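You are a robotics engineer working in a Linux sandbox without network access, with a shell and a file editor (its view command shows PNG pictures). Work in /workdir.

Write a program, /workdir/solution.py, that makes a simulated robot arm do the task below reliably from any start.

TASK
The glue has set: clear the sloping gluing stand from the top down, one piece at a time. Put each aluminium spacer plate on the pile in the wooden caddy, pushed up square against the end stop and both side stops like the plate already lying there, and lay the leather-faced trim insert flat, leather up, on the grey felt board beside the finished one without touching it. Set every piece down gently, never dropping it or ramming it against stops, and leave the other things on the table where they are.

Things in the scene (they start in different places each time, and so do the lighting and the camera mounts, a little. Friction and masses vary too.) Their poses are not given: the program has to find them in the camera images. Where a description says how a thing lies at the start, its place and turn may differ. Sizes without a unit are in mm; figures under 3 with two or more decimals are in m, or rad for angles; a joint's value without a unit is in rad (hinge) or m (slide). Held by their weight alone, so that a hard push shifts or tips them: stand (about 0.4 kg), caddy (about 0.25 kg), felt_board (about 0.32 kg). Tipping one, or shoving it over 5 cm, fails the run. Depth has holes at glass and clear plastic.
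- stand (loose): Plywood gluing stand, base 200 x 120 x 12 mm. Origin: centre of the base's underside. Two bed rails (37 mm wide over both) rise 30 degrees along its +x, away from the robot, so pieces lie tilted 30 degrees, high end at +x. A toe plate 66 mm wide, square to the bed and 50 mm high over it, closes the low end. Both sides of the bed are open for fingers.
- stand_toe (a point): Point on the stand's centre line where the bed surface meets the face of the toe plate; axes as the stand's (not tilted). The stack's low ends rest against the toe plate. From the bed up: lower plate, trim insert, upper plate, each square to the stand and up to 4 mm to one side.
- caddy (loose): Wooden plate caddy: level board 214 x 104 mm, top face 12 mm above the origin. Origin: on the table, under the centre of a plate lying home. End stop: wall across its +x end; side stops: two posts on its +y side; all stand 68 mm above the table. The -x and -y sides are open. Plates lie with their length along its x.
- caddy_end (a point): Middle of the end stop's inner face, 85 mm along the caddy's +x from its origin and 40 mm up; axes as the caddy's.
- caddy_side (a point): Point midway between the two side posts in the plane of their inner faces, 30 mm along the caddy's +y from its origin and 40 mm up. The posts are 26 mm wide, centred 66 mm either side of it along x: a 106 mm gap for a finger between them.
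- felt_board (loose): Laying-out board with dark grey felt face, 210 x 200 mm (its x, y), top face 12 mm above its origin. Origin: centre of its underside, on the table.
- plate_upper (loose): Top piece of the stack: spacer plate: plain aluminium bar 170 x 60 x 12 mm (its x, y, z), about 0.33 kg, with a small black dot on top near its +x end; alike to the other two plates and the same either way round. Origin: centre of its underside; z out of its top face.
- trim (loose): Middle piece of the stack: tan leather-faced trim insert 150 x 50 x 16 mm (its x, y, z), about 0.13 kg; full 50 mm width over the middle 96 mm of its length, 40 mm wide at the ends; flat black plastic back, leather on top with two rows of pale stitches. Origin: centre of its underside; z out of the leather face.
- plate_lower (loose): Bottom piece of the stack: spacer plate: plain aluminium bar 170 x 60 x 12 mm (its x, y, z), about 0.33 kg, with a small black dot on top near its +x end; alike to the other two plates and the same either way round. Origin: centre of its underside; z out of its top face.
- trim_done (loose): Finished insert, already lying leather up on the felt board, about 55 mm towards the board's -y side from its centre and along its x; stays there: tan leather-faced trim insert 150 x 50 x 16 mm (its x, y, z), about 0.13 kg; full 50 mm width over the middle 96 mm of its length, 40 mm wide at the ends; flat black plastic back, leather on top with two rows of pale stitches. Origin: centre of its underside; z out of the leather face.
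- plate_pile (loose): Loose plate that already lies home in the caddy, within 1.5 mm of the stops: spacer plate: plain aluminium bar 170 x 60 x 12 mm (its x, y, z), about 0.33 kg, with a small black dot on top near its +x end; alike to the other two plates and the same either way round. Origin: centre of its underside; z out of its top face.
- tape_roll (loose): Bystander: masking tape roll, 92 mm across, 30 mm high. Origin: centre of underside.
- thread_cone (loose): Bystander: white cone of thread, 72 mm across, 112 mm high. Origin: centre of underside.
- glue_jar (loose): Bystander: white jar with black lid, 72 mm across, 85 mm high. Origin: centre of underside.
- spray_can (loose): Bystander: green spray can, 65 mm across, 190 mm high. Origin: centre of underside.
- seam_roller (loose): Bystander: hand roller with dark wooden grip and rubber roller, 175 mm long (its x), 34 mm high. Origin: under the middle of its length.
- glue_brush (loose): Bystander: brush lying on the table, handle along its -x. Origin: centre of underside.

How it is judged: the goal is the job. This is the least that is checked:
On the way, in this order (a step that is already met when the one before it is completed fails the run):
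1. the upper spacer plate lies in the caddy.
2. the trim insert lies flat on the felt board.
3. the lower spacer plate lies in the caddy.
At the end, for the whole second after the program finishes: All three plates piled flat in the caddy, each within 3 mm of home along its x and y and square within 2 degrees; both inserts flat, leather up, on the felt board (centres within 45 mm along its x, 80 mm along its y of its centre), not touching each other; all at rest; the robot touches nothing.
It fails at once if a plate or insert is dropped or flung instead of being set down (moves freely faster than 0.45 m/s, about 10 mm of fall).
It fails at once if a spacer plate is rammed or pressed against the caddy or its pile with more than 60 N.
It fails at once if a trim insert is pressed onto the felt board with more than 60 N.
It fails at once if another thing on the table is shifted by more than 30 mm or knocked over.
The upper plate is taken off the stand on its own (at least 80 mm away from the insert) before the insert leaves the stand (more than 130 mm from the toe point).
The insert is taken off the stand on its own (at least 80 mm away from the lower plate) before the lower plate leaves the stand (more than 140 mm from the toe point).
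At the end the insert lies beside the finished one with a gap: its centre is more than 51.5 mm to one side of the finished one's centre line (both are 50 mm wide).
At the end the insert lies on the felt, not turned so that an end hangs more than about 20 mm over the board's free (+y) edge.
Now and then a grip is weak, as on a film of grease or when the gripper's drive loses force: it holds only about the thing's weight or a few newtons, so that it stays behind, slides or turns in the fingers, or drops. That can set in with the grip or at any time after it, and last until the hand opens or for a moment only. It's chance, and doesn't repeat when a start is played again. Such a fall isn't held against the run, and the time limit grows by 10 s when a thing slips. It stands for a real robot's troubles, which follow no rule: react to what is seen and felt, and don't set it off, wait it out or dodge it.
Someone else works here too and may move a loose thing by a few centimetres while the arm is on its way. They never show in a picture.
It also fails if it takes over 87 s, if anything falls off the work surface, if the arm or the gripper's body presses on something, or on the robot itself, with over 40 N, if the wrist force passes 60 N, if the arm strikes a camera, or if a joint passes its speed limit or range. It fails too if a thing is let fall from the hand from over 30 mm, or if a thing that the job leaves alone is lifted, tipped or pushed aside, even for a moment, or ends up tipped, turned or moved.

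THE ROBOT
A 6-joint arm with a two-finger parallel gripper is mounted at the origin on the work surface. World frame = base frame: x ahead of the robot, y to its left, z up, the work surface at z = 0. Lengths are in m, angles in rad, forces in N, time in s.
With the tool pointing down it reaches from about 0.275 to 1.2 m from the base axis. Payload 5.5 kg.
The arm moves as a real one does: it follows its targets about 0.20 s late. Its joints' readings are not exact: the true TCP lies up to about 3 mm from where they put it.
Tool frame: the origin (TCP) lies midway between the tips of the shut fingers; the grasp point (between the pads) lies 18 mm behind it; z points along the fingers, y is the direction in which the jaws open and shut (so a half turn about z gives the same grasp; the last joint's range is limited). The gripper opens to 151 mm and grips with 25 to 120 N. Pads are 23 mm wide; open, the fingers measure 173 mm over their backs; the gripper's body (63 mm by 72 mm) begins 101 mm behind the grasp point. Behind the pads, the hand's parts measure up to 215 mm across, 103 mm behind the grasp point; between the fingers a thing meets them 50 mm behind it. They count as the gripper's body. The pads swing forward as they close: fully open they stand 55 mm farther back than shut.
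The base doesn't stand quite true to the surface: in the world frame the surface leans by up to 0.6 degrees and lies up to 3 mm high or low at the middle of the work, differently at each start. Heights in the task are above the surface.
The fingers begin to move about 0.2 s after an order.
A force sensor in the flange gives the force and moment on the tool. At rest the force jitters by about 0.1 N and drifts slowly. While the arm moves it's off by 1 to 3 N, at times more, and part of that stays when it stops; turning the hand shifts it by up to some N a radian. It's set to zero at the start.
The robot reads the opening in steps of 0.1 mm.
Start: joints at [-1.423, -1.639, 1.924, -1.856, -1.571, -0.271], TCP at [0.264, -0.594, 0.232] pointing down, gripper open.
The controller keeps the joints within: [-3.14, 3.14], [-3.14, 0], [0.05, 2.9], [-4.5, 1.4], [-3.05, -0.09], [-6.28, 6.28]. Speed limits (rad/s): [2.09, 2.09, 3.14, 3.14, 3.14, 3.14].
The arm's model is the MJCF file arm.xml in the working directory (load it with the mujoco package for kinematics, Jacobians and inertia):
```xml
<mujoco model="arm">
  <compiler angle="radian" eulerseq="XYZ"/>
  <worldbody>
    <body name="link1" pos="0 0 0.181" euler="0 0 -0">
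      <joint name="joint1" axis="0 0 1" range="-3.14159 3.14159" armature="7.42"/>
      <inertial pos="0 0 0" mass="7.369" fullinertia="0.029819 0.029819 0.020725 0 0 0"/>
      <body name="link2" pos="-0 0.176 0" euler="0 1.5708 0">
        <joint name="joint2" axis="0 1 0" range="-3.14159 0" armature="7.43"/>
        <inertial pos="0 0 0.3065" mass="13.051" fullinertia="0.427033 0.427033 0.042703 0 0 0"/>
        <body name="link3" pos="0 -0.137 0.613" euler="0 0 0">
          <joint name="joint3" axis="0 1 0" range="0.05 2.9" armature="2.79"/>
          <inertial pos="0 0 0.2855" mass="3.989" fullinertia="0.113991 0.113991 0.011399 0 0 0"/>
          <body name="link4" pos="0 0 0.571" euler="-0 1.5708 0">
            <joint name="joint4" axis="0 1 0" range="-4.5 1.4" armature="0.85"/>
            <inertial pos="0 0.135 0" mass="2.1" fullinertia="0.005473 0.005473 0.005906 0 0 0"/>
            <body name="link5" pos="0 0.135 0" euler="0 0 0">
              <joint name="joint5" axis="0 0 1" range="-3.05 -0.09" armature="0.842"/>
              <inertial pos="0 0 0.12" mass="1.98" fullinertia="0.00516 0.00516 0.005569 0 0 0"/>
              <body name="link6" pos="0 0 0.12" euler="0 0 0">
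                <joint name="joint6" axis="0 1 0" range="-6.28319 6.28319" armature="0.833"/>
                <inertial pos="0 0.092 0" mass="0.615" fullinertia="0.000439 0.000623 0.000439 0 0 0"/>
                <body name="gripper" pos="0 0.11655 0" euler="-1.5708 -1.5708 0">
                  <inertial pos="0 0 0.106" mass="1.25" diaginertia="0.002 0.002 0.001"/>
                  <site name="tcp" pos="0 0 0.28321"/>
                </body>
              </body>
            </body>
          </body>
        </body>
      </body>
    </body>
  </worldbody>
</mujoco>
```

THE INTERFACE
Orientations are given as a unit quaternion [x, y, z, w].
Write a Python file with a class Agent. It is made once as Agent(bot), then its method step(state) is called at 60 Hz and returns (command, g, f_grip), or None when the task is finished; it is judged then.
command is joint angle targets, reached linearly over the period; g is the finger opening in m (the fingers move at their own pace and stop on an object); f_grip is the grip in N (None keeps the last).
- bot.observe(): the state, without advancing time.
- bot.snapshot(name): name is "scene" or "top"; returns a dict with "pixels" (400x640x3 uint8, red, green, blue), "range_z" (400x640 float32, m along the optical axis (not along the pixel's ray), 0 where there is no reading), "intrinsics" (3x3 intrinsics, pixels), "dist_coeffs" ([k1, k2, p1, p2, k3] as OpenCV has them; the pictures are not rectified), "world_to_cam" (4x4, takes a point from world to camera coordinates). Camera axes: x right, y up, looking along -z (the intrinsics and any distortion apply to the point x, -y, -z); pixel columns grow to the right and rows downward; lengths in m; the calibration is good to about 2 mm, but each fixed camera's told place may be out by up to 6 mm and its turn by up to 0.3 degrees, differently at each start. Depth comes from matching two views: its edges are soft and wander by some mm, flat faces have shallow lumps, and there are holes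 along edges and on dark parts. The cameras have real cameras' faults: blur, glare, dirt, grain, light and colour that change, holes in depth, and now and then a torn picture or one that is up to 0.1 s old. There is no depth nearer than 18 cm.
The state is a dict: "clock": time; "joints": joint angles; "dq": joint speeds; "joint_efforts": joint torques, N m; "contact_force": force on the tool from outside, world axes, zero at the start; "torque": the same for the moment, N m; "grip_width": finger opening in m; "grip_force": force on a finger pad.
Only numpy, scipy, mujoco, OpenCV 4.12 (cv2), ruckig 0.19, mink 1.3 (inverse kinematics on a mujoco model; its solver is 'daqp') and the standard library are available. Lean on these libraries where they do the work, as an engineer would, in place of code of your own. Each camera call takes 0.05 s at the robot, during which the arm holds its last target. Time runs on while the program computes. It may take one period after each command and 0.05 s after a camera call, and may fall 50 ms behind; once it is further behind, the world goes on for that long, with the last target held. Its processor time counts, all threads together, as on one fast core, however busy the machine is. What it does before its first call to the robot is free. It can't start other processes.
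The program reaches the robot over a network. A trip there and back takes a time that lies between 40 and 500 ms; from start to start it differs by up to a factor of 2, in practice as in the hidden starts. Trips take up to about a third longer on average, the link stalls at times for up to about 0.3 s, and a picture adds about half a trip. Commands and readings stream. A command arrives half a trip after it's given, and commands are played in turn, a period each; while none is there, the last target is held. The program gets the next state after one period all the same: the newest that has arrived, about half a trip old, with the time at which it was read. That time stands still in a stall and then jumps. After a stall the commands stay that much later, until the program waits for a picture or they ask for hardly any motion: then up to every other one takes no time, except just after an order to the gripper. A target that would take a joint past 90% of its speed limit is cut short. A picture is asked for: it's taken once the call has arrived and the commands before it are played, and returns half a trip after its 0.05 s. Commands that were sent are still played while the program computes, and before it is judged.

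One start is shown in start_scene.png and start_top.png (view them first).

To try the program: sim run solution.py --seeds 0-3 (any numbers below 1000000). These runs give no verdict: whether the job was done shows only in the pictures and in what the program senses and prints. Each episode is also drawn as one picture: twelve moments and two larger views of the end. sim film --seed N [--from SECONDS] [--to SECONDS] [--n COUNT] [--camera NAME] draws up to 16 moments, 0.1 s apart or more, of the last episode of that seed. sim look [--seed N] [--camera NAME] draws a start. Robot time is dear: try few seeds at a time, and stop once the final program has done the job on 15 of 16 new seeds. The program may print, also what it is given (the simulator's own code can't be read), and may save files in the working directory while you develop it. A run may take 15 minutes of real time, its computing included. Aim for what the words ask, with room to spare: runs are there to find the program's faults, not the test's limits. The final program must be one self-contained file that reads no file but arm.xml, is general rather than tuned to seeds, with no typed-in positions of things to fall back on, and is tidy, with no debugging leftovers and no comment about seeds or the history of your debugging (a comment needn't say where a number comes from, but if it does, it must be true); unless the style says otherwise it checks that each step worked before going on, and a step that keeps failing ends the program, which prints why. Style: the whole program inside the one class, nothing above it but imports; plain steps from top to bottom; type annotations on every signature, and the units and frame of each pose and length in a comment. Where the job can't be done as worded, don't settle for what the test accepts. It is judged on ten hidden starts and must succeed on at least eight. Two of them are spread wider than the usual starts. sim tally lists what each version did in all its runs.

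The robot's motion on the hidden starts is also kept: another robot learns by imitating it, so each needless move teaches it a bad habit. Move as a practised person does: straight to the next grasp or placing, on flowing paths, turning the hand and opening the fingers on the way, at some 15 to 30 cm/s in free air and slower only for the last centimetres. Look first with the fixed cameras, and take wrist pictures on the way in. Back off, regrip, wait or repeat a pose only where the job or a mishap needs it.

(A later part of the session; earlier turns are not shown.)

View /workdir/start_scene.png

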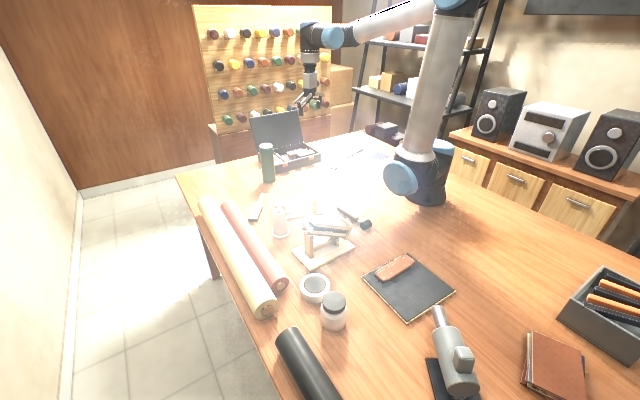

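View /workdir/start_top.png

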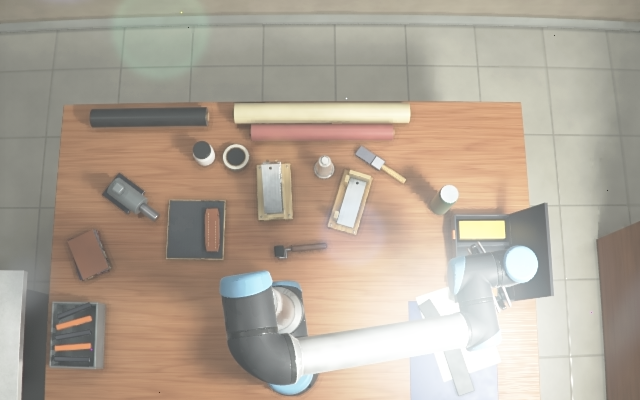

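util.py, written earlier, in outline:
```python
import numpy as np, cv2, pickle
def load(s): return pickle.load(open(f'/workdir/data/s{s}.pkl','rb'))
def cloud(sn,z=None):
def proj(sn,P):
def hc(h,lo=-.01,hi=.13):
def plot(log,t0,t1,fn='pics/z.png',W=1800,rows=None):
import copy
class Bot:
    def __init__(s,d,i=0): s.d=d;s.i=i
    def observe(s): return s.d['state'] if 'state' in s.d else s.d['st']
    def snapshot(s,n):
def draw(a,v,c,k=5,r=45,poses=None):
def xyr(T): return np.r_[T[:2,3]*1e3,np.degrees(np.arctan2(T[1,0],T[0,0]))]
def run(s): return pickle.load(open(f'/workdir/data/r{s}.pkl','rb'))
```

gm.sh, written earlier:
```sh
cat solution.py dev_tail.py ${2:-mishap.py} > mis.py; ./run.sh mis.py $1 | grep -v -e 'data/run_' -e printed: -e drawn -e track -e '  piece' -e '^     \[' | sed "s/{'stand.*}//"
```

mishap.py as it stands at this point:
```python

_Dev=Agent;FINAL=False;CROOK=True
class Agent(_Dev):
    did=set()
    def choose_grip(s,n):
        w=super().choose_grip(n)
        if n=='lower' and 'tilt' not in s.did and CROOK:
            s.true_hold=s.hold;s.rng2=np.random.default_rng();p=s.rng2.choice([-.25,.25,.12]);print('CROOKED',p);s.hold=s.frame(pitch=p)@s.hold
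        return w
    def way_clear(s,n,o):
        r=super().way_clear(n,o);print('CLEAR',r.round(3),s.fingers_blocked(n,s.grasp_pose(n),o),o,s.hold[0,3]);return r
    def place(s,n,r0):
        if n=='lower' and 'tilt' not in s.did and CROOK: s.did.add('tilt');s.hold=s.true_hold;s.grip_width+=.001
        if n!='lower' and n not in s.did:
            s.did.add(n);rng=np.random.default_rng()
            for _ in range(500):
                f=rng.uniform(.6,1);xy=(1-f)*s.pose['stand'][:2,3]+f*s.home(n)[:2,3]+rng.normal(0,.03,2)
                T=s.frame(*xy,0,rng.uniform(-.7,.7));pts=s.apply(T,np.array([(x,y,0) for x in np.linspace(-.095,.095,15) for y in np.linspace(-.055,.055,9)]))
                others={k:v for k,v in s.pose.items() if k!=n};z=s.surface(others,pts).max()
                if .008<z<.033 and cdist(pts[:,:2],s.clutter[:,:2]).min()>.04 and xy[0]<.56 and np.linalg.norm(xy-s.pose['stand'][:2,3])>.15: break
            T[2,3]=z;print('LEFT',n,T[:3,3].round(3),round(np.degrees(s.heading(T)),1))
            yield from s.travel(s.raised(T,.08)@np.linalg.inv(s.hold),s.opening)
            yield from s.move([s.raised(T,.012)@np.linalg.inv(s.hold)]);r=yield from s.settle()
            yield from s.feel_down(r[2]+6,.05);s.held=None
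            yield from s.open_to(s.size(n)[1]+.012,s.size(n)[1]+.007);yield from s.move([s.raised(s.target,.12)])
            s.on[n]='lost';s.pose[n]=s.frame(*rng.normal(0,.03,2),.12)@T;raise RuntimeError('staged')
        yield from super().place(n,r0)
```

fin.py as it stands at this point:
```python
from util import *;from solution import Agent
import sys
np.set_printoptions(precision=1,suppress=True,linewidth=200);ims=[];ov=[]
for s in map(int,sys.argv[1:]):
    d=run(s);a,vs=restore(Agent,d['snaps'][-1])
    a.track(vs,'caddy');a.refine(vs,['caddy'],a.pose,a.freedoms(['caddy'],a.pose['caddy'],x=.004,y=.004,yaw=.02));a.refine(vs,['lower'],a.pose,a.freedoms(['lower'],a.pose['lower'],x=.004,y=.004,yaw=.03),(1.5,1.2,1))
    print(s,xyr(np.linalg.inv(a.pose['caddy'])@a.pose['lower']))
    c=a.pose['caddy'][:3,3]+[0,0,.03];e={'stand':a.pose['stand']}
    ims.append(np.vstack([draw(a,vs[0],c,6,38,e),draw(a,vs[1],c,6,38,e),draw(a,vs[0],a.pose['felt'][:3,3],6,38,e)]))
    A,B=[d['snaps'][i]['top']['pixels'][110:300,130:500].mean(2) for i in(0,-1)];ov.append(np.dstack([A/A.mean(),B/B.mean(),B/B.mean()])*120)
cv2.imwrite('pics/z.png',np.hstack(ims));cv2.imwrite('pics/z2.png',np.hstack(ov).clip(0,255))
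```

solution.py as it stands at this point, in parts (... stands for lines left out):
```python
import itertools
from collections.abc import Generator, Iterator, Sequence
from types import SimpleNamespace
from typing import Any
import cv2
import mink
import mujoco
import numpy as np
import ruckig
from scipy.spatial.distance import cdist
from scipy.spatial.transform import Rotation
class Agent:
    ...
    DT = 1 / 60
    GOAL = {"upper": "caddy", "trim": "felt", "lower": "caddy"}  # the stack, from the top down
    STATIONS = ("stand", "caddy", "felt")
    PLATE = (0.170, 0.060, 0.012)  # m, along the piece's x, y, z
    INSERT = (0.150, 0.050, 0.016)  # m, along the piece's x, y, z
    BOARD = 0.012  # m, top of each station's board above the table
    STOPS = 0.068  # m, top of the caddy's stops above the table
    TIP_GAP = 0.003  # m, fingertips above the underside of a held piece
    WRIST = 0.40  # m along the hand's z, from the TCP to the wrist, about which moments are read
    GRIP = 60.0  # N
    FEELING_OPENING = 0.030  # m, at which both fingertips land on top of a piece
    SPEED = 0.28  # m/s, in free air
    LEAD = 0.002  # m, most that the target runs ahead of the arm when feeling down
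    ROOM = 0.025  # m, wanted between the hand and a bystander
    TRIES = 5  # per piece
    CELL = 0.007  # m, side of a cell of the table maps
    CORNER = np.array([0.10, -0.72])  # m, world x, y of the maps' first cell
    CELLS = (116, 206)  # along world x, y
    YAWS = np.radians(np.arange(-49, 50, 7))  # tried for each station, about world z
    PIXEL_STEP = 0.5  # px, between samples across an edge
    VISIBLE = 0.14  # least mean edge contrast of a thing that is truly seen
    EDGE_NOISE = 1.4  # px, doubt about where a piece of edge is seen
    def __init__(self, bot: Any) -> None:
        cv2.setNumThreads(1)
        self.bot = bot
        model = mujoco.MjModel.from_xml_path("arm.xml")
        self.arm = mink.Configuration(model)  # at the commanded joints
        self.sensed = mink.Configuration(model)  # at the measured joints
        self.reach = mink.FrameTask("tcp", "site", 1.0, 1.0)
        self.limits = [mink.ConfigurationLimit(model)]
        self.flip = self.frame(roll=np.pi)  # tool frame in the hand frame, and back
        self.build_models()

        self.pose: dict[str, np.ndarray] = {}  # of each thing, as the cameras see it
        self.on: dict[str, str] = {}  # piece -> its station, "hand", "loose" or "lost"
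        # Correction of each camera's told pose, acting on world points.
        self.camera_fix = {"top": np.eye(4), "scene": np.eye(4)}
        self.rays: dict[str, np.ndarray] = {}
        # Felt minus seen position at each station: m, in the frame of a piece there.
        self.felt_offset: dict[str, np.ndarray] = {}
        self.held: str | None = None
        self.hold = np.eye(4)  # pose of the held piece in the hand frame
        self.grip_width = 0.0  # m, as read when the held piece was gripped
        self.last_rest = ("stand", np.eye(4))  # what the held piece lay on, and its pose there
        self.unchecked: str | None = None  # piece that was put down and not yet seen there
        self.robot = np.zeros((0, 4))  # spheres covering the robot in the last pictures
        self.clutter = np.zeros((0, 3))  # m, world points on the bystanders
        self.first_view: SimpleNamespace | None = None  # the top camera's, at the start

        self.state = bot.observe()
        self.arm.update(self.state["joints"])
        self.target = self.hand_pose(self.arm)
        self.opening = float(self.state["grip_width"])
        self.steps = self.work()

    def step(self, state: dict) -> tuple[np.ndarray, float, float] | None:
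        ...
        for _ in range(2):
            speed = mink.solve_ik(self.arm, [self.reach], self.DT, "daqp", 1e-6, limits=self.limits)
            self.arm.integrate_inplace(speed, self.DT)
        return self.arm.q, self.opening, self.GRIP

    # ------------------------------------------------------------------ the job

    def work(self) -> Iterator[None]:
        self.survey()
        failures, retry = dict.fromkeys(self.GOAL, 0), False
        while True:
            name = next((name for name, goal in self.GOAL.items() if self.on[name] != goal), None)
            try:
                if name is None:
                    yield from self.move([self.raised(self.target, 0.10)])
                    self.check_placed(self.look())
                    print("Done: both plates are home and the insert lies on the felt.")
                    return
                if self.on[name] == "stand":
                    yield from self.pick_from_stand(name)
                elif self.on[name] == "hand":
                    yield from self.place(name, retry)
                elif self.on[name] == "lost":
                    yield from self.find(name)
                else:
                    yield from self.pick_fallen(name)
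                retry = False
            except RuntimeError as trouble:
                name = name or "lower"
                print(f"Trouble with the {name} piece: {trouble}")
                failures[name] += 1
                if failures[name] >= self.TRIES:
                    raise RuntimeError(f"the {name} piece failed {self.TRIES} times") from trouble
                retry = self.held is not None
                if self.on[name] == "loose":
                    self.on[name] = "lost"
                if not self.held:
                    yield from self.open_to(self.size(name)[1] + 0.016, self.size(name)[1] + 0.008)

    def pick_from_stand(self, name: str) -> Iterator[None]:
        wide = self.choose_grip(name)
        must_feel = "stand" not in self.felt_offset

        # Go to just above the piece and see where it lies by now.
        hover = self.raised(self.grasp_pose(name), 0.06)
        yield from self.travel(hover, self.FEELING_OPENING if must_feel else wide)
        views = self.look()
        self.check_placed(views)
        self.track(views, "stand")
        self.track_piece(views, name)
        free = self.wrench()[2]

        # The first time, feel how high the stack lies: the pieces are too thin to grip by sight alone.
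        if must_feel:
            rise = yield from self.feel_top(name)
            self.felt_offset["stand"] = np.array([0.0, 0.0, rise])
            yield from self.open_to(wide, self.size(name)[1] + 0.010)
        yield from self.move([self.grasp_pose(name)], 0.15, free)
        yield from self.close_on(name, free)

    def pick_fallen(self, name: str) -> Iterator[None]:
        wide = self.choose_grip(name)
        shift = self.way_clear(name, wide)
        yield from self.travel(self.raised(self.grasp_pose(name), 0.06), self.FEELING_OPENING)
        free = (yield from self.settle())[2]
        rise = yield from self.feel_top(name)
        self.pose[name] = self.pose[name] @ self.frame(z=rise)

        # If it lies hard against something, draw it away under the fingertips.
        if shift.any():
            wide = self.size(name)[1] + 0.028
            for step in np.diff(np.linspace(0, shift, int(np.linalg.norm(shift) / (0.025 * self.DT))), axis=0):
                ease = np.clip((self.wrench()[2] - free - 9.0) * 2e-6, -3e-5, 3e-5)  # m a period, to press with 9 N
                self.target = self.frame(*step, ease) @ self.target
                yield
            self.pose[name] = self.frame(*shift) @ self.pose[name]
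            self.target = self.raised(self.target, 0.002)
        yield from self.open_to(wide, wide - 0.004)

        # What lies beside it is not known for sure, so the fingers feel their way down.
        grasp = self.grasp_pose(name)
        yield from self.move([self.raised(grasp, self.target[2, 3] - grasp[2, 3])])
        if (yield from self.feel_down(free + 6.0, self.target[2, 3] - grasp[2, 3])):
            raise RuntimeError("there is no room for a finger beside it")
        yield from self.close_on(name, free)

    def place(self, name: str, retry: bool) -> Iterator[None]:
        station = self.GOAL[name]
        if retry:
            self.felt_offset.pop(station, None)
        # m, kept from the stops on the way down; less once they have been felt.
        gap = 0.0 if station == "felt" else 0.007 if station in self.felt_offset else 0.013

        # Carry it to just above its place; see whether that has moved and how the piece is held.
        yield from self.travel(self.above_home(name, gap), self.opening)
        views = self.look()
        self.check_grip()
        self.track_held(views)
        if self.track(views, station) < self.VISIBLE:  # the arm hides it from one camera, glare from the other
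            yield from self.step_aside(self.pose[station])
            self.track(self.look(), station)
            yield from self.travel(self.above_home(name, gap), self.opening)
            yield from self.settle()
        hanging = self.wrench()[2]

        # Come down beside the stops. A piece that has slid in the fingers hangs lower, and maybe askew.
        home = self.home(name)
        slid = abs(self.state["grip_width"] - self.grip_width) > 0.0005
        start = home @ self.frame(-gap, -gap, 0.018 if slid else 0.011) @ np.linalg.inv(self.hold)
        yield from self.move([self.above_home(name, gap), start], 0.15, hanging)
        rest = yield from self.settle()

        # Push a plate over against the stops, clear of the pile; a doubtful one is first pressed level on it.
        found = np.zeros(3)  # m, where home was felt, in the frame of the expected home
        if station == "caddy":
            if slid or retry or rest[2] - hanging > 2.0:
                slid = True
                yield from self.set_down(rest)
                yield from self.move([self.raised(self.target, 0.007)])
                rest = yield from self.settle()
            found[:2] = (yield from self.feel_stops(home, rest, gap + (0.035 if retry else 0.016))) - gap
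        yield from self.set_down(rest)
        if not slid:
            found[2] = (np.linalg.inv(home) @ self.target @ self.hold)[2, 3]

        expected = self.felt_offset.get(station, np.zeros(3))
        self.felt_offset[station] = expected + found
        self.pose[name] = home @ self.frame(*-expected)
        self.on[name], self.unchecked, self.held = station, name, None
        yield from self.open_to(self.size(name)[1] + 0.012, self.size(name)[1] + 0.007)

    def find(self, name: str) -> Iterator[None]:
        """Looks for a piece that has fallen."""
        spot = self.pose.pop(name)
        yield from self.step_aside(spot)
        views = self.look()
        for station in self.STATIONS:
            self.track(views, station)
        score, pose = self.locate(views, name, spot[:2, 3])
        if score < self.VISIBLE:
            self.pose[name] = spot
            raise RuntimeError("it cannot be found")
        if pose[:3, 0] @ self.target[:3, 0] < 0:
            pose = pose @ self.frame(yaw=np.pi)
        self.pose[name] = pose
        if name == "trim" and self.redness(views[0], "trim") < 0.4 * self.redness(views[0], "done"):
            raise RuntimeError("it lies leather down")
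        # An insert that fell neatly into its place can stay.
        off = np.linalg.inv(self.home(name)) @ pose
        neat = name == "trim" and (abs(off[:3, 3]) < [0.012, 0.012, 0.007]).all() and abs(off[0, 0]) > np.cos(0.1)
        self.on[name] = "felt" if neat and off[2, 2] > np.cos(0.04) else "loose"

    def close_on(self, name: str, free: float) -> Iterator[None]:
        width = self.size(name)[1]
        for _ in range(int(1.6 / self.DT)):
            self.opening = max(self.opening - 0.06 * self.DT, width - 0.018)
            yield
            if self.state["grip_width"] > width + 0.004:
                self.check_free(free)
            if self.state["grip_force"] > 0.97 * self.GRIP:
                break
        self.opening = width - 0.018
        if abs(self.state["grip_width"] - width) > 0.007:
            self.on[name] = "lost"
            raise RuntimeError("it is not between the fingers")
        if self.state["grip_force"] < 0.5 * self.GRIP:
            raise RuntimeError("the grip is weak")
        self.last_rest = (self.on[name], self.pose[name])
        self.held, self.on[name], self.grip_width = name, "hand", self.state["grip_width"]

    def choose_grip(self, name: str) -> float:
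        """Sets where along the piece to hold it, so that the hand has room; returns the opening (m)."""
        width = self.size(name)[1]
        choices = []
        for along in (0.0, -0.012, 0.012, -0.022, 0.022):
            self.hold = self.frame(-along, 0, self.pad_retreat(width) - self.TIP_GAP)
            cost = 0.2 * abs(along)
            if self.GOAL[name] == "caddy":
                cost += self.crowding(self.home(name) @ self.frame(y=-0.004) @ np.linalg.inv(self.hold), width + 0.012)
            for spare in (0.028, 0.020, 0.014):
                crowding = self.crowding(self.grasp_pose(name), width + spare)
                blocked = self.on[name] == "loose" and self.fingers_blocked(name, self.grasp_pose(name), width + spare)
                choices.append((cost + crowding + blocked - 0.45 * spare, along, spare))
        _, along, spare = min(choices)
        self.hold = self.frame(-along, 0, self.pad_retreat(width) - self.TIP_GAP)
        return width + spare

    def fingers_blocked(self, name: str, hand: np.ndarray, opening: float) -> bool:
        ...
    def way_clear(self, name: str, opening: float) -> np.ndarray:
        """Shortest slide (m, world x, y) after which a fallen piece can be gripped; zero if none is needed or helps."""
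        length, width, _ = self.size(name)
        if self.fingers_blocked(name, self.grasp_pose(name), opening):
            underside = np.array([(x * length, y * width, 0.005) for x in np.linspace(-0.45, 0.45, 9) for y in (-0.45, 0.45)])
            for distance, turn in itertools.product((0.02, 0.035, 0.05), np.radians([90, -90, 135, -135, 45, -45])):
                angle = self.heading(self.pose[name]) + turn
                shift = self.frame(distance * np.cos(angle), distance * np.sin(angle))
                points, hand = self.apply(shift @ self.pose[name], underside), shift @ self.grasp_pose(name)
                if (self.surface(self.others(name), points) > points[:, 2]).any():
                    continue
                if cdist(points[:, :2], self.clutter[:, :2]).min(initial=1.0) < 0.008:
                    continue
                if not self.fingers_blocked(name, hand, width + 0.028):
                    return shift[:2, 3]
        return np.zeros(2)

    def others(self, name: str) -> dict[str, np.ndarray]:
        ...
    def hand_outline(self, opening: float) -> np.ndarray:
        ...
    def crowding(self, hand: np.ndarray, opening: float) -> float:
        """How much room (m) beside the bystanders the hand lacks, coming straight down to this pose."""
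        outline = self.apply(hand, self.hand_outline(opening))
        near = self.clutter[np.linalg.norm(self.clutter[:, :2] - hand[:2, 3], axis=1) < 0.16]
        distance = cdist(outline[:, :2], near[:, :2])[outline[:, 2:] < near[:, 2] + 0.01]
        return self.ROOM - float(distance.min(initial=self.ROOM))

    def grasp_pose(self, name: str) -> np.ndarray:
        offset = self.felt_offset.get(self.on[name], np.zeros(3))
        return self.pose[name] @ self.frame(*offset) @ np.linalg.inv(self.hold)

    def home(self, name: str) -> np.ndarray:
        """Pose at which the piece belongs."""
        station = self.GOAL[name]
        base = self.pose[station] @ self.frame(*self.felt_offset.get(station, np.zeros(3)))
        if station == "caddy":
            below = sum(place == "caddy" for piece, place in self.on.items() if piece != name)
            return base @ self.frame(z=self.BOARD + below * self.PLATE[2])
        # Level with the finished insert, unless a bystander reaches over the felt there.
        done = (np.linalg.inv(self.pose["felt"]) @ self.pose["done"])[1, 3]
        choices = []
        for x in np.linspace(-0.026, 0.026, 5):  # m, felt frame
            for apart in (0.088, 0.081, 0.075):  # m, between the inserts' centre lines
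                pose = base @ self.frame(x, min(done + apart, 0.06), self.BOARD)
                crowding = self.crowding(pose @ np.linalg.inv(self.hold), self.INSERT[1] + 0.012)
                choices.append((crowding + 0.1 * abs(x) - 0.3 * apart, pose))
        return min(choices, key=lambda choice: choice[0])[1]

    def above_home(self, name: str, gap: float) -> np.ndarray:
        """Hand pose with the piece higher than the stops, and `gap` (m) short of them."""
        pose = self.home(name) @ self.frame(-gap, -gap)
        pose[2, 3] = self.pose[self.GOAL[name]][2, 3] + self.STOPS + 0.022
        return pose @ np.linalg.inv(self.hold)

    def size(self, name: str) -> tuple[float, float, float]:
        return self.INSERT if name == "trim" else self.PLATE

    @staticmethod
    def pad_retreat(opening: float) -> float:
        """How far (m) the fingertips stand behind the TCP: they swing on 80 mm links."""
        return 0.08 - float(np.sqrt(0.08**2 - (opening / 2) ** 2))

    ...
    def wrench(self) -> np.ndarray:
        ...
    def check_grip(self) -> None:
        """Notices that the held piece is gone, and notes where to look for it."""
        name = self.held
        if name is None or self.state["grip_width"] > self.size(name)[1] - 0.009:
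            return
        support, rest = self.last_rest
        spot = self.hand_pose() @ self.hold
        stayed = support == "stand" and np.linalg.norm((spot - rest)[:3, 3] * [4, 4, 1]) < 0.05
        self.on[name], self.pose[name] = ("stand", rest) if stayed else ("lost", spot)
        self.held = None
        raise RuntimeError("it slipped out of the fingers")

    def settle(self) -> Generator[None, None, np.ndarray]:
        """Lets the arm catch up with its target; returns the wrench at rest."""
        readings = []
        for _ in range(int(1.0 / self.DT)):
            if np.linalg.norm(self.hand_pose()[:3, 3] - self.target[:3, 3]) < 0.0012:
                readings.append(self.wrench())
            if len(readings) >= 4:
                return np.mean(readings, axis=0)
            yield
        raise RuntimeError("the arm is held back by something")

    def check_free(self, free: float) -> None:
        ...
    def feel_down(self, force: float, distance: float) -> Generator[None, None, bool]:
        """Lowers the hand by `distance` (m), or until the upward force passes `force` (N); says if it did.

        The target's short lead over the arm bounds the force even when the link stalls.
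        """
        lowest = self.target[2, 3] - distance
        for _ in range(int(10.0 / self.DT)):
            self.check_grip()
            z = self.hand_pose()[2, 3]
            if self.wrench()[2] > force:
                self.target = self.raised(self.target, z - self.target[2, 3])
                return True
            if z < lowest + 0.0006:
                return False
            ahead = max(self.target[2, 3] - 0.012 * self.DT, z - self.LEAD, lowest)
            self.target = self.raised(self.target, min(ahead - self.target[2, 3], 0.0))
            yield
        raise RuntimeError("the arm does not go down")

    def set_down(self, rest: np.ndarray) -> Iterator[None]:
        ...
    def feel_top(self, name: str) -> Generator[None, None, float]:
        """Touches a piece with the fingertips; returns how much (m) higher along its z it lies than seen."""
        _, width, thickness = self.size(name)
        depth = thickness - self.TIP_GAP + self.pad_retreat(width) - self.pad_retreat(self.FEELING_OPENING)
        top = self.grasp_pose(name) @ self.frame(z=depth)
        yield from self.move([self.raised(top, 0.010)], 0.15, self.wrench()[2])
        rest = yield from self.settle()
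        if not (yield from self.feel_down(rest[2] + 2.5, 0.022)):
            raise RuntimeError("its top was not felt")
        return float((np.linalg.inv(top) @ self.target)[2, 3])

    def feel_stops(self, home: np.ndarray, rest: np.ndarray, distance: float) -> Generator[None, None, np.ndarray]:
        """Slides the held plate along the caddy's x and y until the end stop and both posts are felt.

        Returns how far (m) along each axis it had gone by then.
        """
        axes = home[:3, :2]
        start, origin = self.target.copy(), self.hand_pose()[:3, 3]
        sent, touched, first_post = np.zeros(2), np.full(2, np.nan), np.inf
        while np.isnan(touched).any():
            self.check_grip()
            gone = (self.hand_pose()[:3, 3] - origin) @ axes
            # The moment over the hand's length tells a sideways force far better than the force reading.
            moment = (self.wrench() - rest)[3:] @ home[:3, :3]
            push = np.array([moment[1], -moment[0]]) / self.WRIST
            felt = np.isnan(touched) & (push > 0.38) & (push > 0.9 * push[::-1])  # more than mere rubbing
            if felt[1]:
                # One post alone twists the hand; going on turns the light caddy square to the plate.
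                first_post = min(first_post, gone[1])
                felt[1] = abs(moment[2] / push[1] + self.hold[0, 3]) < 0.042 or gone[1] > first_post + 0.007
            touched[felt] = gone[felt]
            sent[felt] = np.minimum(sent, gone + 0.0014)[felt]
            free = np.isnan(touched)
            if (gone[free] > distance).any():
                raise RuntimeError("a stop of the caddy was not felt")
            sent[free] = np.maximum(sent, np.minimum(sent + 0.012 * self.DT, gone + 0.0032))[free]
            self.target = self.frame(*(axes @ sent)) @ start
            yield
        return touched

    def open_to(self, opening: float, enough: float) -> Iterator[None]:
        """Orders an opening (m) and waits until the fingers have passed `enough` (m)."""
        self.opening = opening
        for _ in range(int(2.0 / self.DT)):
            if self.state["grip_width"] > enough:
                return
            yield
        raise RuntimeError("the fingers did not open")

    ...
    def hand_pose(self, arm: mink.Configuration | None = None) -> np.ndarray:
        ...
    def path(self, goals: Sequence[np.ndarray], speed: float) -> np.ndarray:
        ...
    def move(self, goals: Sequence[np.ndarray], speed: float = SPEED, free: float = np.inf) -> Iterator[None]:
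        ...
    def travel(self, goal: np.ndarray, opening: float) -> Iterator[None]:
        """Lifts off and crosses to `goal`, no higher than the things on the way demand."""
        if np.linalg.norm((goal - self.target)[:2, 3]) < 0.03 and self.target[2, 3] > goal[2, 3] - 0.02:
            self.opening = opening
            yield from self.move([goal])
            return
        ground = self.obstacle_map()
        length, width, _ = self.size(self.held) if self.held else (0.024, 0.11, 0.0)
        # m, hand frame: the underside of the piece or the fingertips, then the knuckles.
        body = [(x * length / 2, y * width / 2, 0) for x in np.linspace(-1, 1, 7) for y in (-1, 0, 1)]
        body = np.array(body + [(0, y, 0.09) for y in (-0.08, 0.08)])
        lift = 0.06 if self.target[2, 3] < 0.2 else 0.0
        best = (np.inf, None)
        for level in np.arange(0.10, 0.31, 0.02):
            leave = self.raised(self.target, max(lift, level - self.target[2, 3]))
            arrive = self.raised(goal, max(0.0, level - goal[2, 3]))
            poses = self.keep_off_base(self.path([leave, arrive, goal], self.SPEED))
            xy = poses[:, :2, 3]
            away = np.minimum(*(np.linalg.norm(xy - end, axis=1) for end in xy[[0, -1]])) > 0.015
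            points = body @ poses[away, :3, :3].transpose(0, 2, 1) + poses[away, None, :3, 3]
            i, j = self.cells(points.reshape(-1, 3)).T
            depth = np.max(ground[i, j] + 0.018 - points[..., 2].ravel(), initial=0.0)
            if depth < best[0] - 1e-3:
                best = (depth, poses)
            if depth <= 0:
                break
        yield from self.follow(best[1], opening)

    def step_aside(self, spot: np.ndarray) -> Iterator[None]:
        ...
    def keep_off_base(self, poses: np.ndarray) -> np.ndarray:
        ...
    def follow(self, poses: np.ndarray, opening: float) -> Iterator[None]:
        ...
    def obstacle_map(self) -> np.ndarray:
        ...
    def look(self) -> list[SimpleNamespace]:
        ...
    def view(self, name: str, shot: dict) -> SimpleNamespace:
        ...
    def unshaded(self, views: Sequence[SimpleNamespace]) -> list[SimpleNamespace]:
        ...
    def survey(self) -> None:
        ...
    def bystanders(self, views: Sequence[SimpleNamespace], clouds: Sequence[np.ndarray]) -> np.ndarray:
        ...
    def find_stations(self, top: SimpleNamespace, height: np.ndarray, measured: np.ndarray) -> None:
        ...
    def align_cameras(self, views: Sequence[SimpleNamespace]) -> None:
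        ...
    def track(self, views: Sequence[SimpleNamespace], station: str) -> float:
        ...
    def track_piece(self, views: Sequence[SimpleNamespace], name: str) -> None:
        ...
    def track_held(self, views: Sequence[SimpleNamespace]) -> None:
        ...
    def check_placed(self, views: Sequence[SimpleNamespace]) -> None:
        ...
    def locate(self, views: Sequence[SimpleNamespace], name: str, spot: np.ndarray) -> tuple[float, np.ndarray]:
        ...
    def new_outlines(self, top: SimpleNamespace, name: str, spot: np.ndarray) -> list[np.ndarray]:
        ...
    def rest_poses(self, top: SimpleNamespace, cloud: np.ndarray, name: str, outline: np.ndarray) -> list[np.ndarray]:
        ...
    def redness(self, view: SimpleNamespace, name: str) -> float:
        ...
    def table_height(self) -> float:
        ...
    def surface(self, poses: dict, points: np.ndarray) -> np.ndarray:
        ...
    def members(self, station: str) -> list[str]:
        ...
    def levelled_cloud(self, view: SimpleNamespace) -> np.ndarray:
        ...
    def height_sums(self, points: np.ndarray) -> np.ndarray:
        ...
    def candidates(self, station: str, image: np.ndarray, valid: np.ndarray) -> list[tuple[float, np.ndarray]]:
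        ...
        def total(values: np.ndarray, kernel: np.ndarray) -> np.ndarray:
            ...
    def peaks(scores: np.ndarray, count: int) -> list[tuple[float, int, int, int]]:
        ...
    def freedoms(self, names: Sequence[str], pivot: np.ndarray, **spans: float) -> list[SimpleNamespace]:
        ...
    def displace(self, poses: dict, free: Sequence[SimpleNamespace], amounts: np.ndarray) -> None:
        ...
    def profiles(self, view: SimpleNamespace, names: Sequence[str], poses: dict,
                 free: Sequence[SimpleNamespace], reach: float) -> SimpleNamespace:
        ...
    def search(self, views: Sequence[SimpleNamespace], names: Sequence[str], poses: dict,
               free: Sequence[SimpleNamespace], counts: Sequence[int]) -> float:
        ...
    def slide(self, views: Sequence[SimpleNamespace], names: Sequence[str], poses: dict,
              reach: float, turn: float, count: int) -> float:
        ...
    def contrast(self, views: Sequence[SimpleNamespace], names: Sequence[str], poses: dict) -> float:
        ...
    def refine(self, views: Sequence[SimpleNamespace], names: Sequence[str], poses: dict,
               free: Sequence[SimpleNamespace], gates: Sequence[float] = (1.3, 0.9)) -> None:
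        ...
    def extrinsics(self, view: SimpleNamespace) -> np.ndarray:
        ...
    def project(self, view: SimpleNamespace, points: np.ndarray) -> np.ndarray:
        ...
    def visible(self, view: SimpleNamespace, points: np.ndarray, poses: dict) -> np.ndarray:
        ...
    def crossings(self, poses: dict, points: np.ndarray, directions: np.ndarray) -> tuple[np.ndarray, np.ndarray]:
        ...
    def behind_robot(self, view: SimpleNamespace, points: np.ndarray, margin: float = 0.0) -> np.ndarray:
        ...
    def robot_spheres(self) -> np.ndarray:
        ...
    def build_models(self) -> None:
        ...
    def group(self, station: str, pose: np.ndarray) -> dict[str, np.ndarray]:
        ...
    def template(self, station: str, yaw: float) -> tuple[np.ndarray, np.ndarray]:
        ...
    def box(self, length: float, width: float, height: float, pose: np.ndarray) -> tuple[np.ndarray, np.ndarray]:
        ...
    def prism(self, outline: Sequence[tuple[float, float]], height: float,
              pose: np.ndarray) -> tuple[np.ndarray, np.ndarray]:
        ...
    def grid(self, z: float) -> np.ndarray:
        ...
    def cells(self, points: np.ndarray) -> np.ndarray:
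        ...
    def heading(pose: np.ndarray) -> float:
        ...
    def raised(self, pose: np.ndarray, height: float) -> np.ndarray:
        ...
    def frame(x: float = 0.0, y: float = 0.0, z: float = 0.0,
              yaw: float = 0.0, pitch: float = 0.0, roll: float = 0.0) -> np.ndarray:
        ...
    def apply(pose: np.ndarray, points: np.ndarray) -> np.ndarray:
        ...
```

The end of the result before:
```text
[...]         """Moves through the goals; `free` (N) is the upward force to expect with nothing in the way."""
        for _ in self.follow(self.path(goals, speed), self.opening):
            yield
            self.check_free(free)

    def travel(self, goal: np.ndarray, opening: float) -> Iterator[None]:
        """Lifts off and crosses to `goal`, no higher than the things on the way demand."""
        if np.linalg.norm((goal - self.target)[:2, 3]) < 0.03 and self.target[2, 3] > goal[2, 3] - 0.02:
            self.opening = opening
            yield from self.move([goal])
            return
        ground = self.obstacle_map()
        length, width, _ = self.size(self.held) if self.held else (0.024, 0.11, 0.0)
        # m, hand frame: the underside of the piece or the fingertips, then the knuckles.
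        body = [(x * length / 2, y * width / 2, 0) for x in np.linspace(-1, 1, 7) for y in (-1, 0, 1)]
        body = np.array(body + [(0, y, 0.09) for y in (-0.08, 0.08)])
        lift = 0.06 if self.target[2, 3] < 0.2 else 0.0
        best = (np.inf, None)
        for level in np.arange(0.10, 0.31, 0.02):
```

```bash
cd /workdir; sed -i 's/felt_offset/touch_offset/g' solution.py dev_tail.py util.py; python - <<'E'
s=open('solution.py').read()
def rep(a,b):
    global s
    assert s.count(a)==1,(s.count(a),a);s=s.replace(a,b)
def between(a,b,new):
    global s
    i=s.index(a);j=s.index(b,i);s=s[:i]+new+s[j:]
between("        axes = home[:3, :2]","    def open_to(",'''        axes = home[:3, :2]
        start, origin = self.target.copy(), self.hand_pose()[:3, 3]
        sent, touched, first_post = np.zeros(2), np.full(2, np.nan), np.inf  # m, along the caddy's x and y
        readings = [rest] * 4
        while np.isnan(touched).any():
            self.check_grip()
            gone = (self.hand_pose()[:3, 3] - origin) @ axes
            # The moment over the hand's length tells a sideways force far better than the force reading.
            readings = [*readings[-4:], self.wrench()]
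            moment = (np.median(readings, axis=0) - rest)[3:] @ home[:3, :3]  # N m, caddy axes
            push = np.array([moment[1], -moment[0]]) / self.WRIST  # N, caddy axes
            reached = np.isnan(touched) & (push > 0.38) & (push > 0.9 * push[::-1])  # more than mere rubbing
            if reached[1]:
                # One post alone twists the hand; going on turns the light caddy square to the plate.
                first_post = min(first_post, gone[1])
                off_centre = moment[2] / push[1] + self.hold[0, 3]  # m, along the plate's x
                reached[1] = abs(off_centre) < 0.042 or gone[1] > first_post + 0.007
            touched[reached] = gone[reached]
            sent[reached] = np.minimum(sent, gone + 0.0012)[reached]
            going = np.isnan(touched)
            if (gone[going] > distance).any():
                raise RuntimeError("a stop of the caddy was not felt")
            sent[going] = np.maximum(sent, np.minimum(sent + self.CREEP * self.DT, gone + 0.0032))[going]
            self.target = self.frame(*(axes @ sent)) @ start
            yield
        return touched

''')
rep("self.target[2, 3] - 0.012 * self.DT","self.target[2, 3] - self.CREEP * self.DT")
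rep("    LEAD =","    APPROACH = 0.15  # m/s, for the last centimetres\n    CREEP = 0.012  # m/s, while feeling for a contact\n    LEAD =")
s=s.replace(", 0.15, free)",", self.APPROACH, free)").replace(", 0.15, hanging)",", self.APPROACH, hanging)").replace(", 0.15, self.wrench()[2])",", self.APPROACH, self.wrench()[2])")
rep("    ROOM =","    HOVER = 0.06  # m along the world's z, from a grasp to where the hand looks and lifts off\n    SPARE = 0.028  # m, opening beyond a piece's width on the way down to it\n    RELEASE = 0.012  # m, opening beyond a piece's width to let it go\n    ROOM =")
s=s.replace("self.grasp_pose(name), 0.06)","self.grasp_pose(name), self.HOVER)").replace("lift = 0.06 if self.target[2, 3] < 0.2 else 0.0","lift = self.HOVER if self.target[2, 3] < 0.2 else 0.0")
s=s.replace("[1] + 0.028","[1] + self.SPARE").replace("width + 0.028","width + self.SPARE").replace("for spare in (0.028, 0.020, 0.014):","for spare in (self.SPARE, 0.020, 0.014):  # m")
rep("self.open_to(self.size(name)[1] + 0.012, self.size(name)[1] + 0.007)","self.open_to(self.size(name)[1] + self.RELEASE, self.size(name)[1] + 0.007)")
rep("""                cost += self.crowding(self.home(name) @ self.frame(y=-0.004) @ np.linalg.inv(self.hold), width + 0.012)
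""","""                placing = self.home(name) @ self.frame(y=-0.004) @ np.linalg.inv(self.hold)
                cost += self.crowding(placing, width + self.RELEASE)
""")
rep("self.INSERT[1] + 0.012)","self.INSERT[1] + self.RELEASE)")
rep("for along in (0.0, -0.012, 0.012, -0.022, 0.022):","for along in (0.0, -0.012, 0.012, -0.022, 0.022):  # m, along the piece's x")
rep('''        slid = abs(self.state["grip_width"] - self.grip_width) > 0.0005
        start = home @ self.frame(-gap, -gap, 0.018 if slid else 0.011) @ np.linalg.inv(self.hold)
''','''        clearance = 0.018 if self.has_slid() else 0.011  # m, along the piece's z
        start = home @ self.frame(-gap, -gap, clearance) @ np.linalg.inv(self.hold)
''')
rep('''            if slid or retry or rest[2] - hanging > 2.0:
                slid = True
''','''            if self.has_slid() or retry or rest[2] - hanging > 2.0:
''')
rep("        if not slid:\n","        if not self.has_slid():\n")
rep("    def settle(",'''    def has_slid(self) -> bool:
        """Whether the held piece has shifted: the pads then cover less of it and close further."""
        return abs(self.state["grip_width"] - self.grip_width) > 0.0005

    def settle(''')
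rep("        # Felt minus seen position at each station","        # Touched minus seen position at each station")
rep('''        stayed = support == "stand" and np.linalg.norm((spot - rest)[:3, 3] * [4, 4, 1]) < 0.05
''','''        carried = (spot - rest)[:3, 3]  # m, world axes
        stayed = support == "stand" and np.hypot(*carried[:2]) < 0.012 and carried[2] < 0.05
''')
rep('''        off = np.linalg.inv(self.home(name)) @ pose
''','''        off = np.linalg.inv(self.home(name)) @ pose  # in the frame of the piece at home
''')
rep('''            underside = np.array([(x * length, y * width, 0.005) for x in np.linspace(-0.45, 0.45, 9) for y in (-0.45, 0.45)])
''','''            rim = itertools.product(np.linspace(-0.45, 0.45, 9) * length, (-0.45 * width, 0.45 * width), [0.005])
            underside = np.array(list(rim))  # m, piece frame
''')
rep('''"""Shortest slide (m, world x, y) after which a fallen piece can be gripped; zero if none is needed or helps."""''','''"""Shortest slide (m, world x, y) that makes room to grip a fallen piece; zero if none is needed or helps."""''')
rep('''        # Level with the finished insert, unless''','''        # Abreast of the finished insert, unless''')
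rep('''@ self.pose["done"])[1, 3]
''','''@ self.pose["done"])[1, 3]  # m, along the felt's y
''')
rep("    def grasp_pose(self, name: str) -> np.ndarray:\n","    def grasp_pose(self, name: str) -> np.ndarray:\n        \"\"\"Pose of the hand that grips the piece where it lies.\"\"\"\n")
rep("    def close_on(self, name: str, free: float) -> Iterator[None]:\n","    def close_on(self, name: str, free: float) -> Iterator[None]:\n        \"\"\"Closes at 60 mm/s, so as not to kick the piece, and checks the grip; `free` (N) as for `move`.\"\"\"\n")
rep("    def work(self) -> Iterator[None]:\n","    def work(self) -> Iterator[None]:\n        \"\"\"Takes the topmost piece that is not yet in its place one step further, until all are.\"\"\"\n")
rep("    def pick_from_stand(self, name: str) -> Iterator[None]:\n        wide = self.choose_grip(name)\n","    def pick_from_stand(self, name: str) -> Iterator[None]:\n        wide = self.choose_grip(name)  # m, opening\n")
rep("        wide = self.choose_grip(name)\n        shift = self.way_clear(name, wide)\n","        wide = self.choose_grip(name)  # m, opening\n        shift = self.way_clear(name, wide)  # m, world x, y\n")
rep("        free = self.wrench()[2]\n","        free = self.wrench()[2]  # N, upward, with nothing touched\n")
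rep("        hanging = self.wrench()[2]\n","        hanging = self.wrench()[2]  # N, upward, with the piece hanging free\n")
rep("        top = self.grasp_pose(name) @ self.frame(z=depth)\n","        top = self.grasp_pose(name) @ self.frame(z=depth)  # hand pose with the fingertips on the top face\n")
rep("        for level in np.arange(0.10, 0.31, 0.02):","        for level in np.arange(0.10, 0.31, 0.02):  # m, least world z of the crossing")
rep("        lowest = self.target[2, 3] - distance\n","        lowest = self.target[2, 3] - distance  # m, world z\n")
rep("    def size(self, name: str) -> tuple[float, float, float]:\n","    def size(self, name: str) -> tuple[float, float, float]:\n        \"\"\"Length, width and thickness (m) of a piece.\"\"\"\n")
rep("            self.pose[name] = self.frame(*shift) @","            self.pose[name] = self.frame(*shift) @")
open('solution.py','w').write(s)
s=open('mishap.py').read()
i=s.index("        if n!='lower' and n not in s.did:");j=s.index("        yield from super().place(n,r0)")
s=s[:i]+"""        if n not in s.did:
            s.did.add(n)
            if n==s.__dict__.setdefault('victim',str(np.random.default_rng().choice(['upper','trim']))):
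                yield from s.move([s.target@s.frame(.004,.006,.002,.07)]);yield from s.settle();s.held=None
                yield from s.open_to(s.size(n)[1]+.02,s.size(n)[1]+.012);yield from s.move([s.raised(s.target,.07)])
                s.on[n]='lost';s.pose[n]=s.frame(0,.03,0)@s.target;raise RuntimeError('staged')
"""+s[j:]
s=s.replace("[-.25,.25,.12]","[-.06,.06,.1]")
open('mishap3.py','w').write(s)
E
awk 'length>120{print FILENAME": "FNR}' solution.py; python - <<'E'
from util import *
ov=[]
for s in [*range(2,26),27,28,29]:
    d=run(s);A,B=[cv2.GaussianBlur(d['snaps'][i]['top']['pixels'][120:290,130:480].mean(2),(0,0),.6) for i in(0,-1)];ov.append(np.dstack([A/A.mean(),B/B.mean(),B/B.mean()])*120)
ov+=[ov[0]*0]*3
cv2.imwrite('pics/z2.png',np.vstack([np.hstack(ov[i*5:i*5+5]) for i in range(6)]).clip(0,255).astype(np.uint8))
E
bash gm.sh 30-33 mishap3.py
```

View /workdir/pics/z2.png

```text
solution.py: 837
solution.py: 974
solution.py: 1001
seed 30: ran (48.1 s, 2.23 s of it while the program computed)
  peaks (forces smoothed over 0.04 s; joint_speed as a share of its limit): {'wrist_N': 17.14, 'joint_speed': 0.27}
    Trouble with the upper piece: staged
    11.4 LOCATE upper [ 0.479 -0.277] 0.51 [ 0.537 -0.041  0.023] [-13.2  -0.2  -0.2]
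    CLEAR [0. 0.] False 0.088 -0.0
    Trouble with the upper piece: its top was not felt
    21.4 LOCATE upper [ 0.537 -0.041] 0.49 [ 0.537 -0.041  0.023] [-13.3   0.    0. ]
    CLEAR [0. 0.] False 0.088 -0.0
    Trouble with the upper piece: its top was not felt
    30.6 LOCATE upper [ 0.537 -0.041] 0.5 [ 0.537 -0.041  0.023] [-13.3   0.    0. ]
    CLEAR [0. 0.] False 0.088 -0.0
    Trouble with the upper piece: its top was not felt
    40.0 LOCATE upper [ 0.537 -0.041] 0.49 [ 0.537 -0.041  0.023] [-13.2  -0.2  -0.2]
    CLEAR [0. 0.] False 0.088 -0.0
    Trouble with the upper piece: its top was not felt
    Stopped: the upper piece failed 5 times
seed 31: ran (47.61 s, 2.03 s of it while the program computed)
  peaks (forces smoothed over 0.04 s; joint_speed as a share of its limit): {'wrist_N': 15.08, 'joint_speed': 0.27}
    Trouble with the upper piece: staged
    11.0 LOCATE upper [ 0.569 -0.202] 0.53 [0.561 0.304 0.026] [-11.1  -0.1   0.2]
    CLEAR [0. 0.] False 0.088 -0.0
    Trouble with the upper piece: its top was not felt
    21.7 LOCATE upper [0.561 0.304] 0.53 [0.561 0.304 0.026] [-11.1  -0.1   0.2]
    CLEAR [0. 0.] False 0.088 -0.0
    Trouble with the upper piece: its top was not felt
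    30.6 LOCATE upper [0.561 0.304] 0.56 [0.561 0.304 0.026] [-10.9  -0.1   0.2]
    CLEAR [0. 0.] False 0.088 -0.0
    Trouble with the upper piece: its top was not felt
    39.7 LOCATE upper [0.561 0.304] 0.53 [0.561 0.304 0.026] [-11.1  -0.1   0.2]
    CLEAR [0. 0.] False 0.088 -0.0
    Trouble with the upper piece: its top was not felt
    Stopped: the upper piece failed 5 times
seed 32: ran (54.43 s, 1.28 s of it while the program computed)
  peaks (forces smoothed over 0.04 s; joint_speed as a share of its limit): {'wrist_N': 26.5, 'joint_speed': 0.32}
    15.6 PUT upper  dw -0.2 along 0 crowd 0
       placed upper [0.42, 0.41]
    Trouble with the trim piece: staged
    23.2 LOCATE trim [0.589 0.021] 0.52 [ 0.586 -0.004  0.102] [ -0.4 -29.9  -3. ]
    CLEAR [0. 0.] False 0.078 -0.0
    38.1 PUT trim  dw -0.1 along 0 crowd 0
    CROOKED -0.06
       placed trim [0.38, 0.39]
       END CONTACT
       END CONTACT
    51.8 PUT lower  dw -1.2 along 0 crowd 0
       placed lower [0.21, 0.19]
    Done: both plates are home and the insert lies on the felt.
seed 33: ran (48.58 s, 2.33 s of it while the program computed)
  peaks (forces smoothed over 0.04 s; joint_speed as a share of its limit): {'wrist_N': 15.97, 'joint_speed': 0.29}
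    Trouble with the upper piece: staged
    11.2 LOCATE upper [ 0.504 -0.351] 0.55 [0.527 0.155 0.023] [ 1.2  0.  -0.1]
    CLEAR [0. 0.] False 0.088 -0.0
    Trouble with the upper piece: its top was not felt
    22.0 LOCATE upper [0.527 0.155] 0.57 [0.527 0.155 0.023] [1. 0. 0.]
    CLEAR [0. 0.] False 0.088 -0.0
    Trouble with the upper piece: its top was not felt
    31.4 LOCATE upper [0.527 0.155] 0.58 [0.527 0.155 0.023] [1. 0. 0.]
    CLEAR [0. 0.] False 0.088 -0.0
    Trouble with the upper piece: its top was not felt
    40.5 LOCATE upper [0.527 0.155] 0.58 [0.527 0.155 0.023] [1. 0. 0.]
    CLEAR [0. 0.] False 0.088 -0.0
    Trouble with the upper piece: its top was not felt
    Stopped: the upper piece failed 5 times
4 run
```

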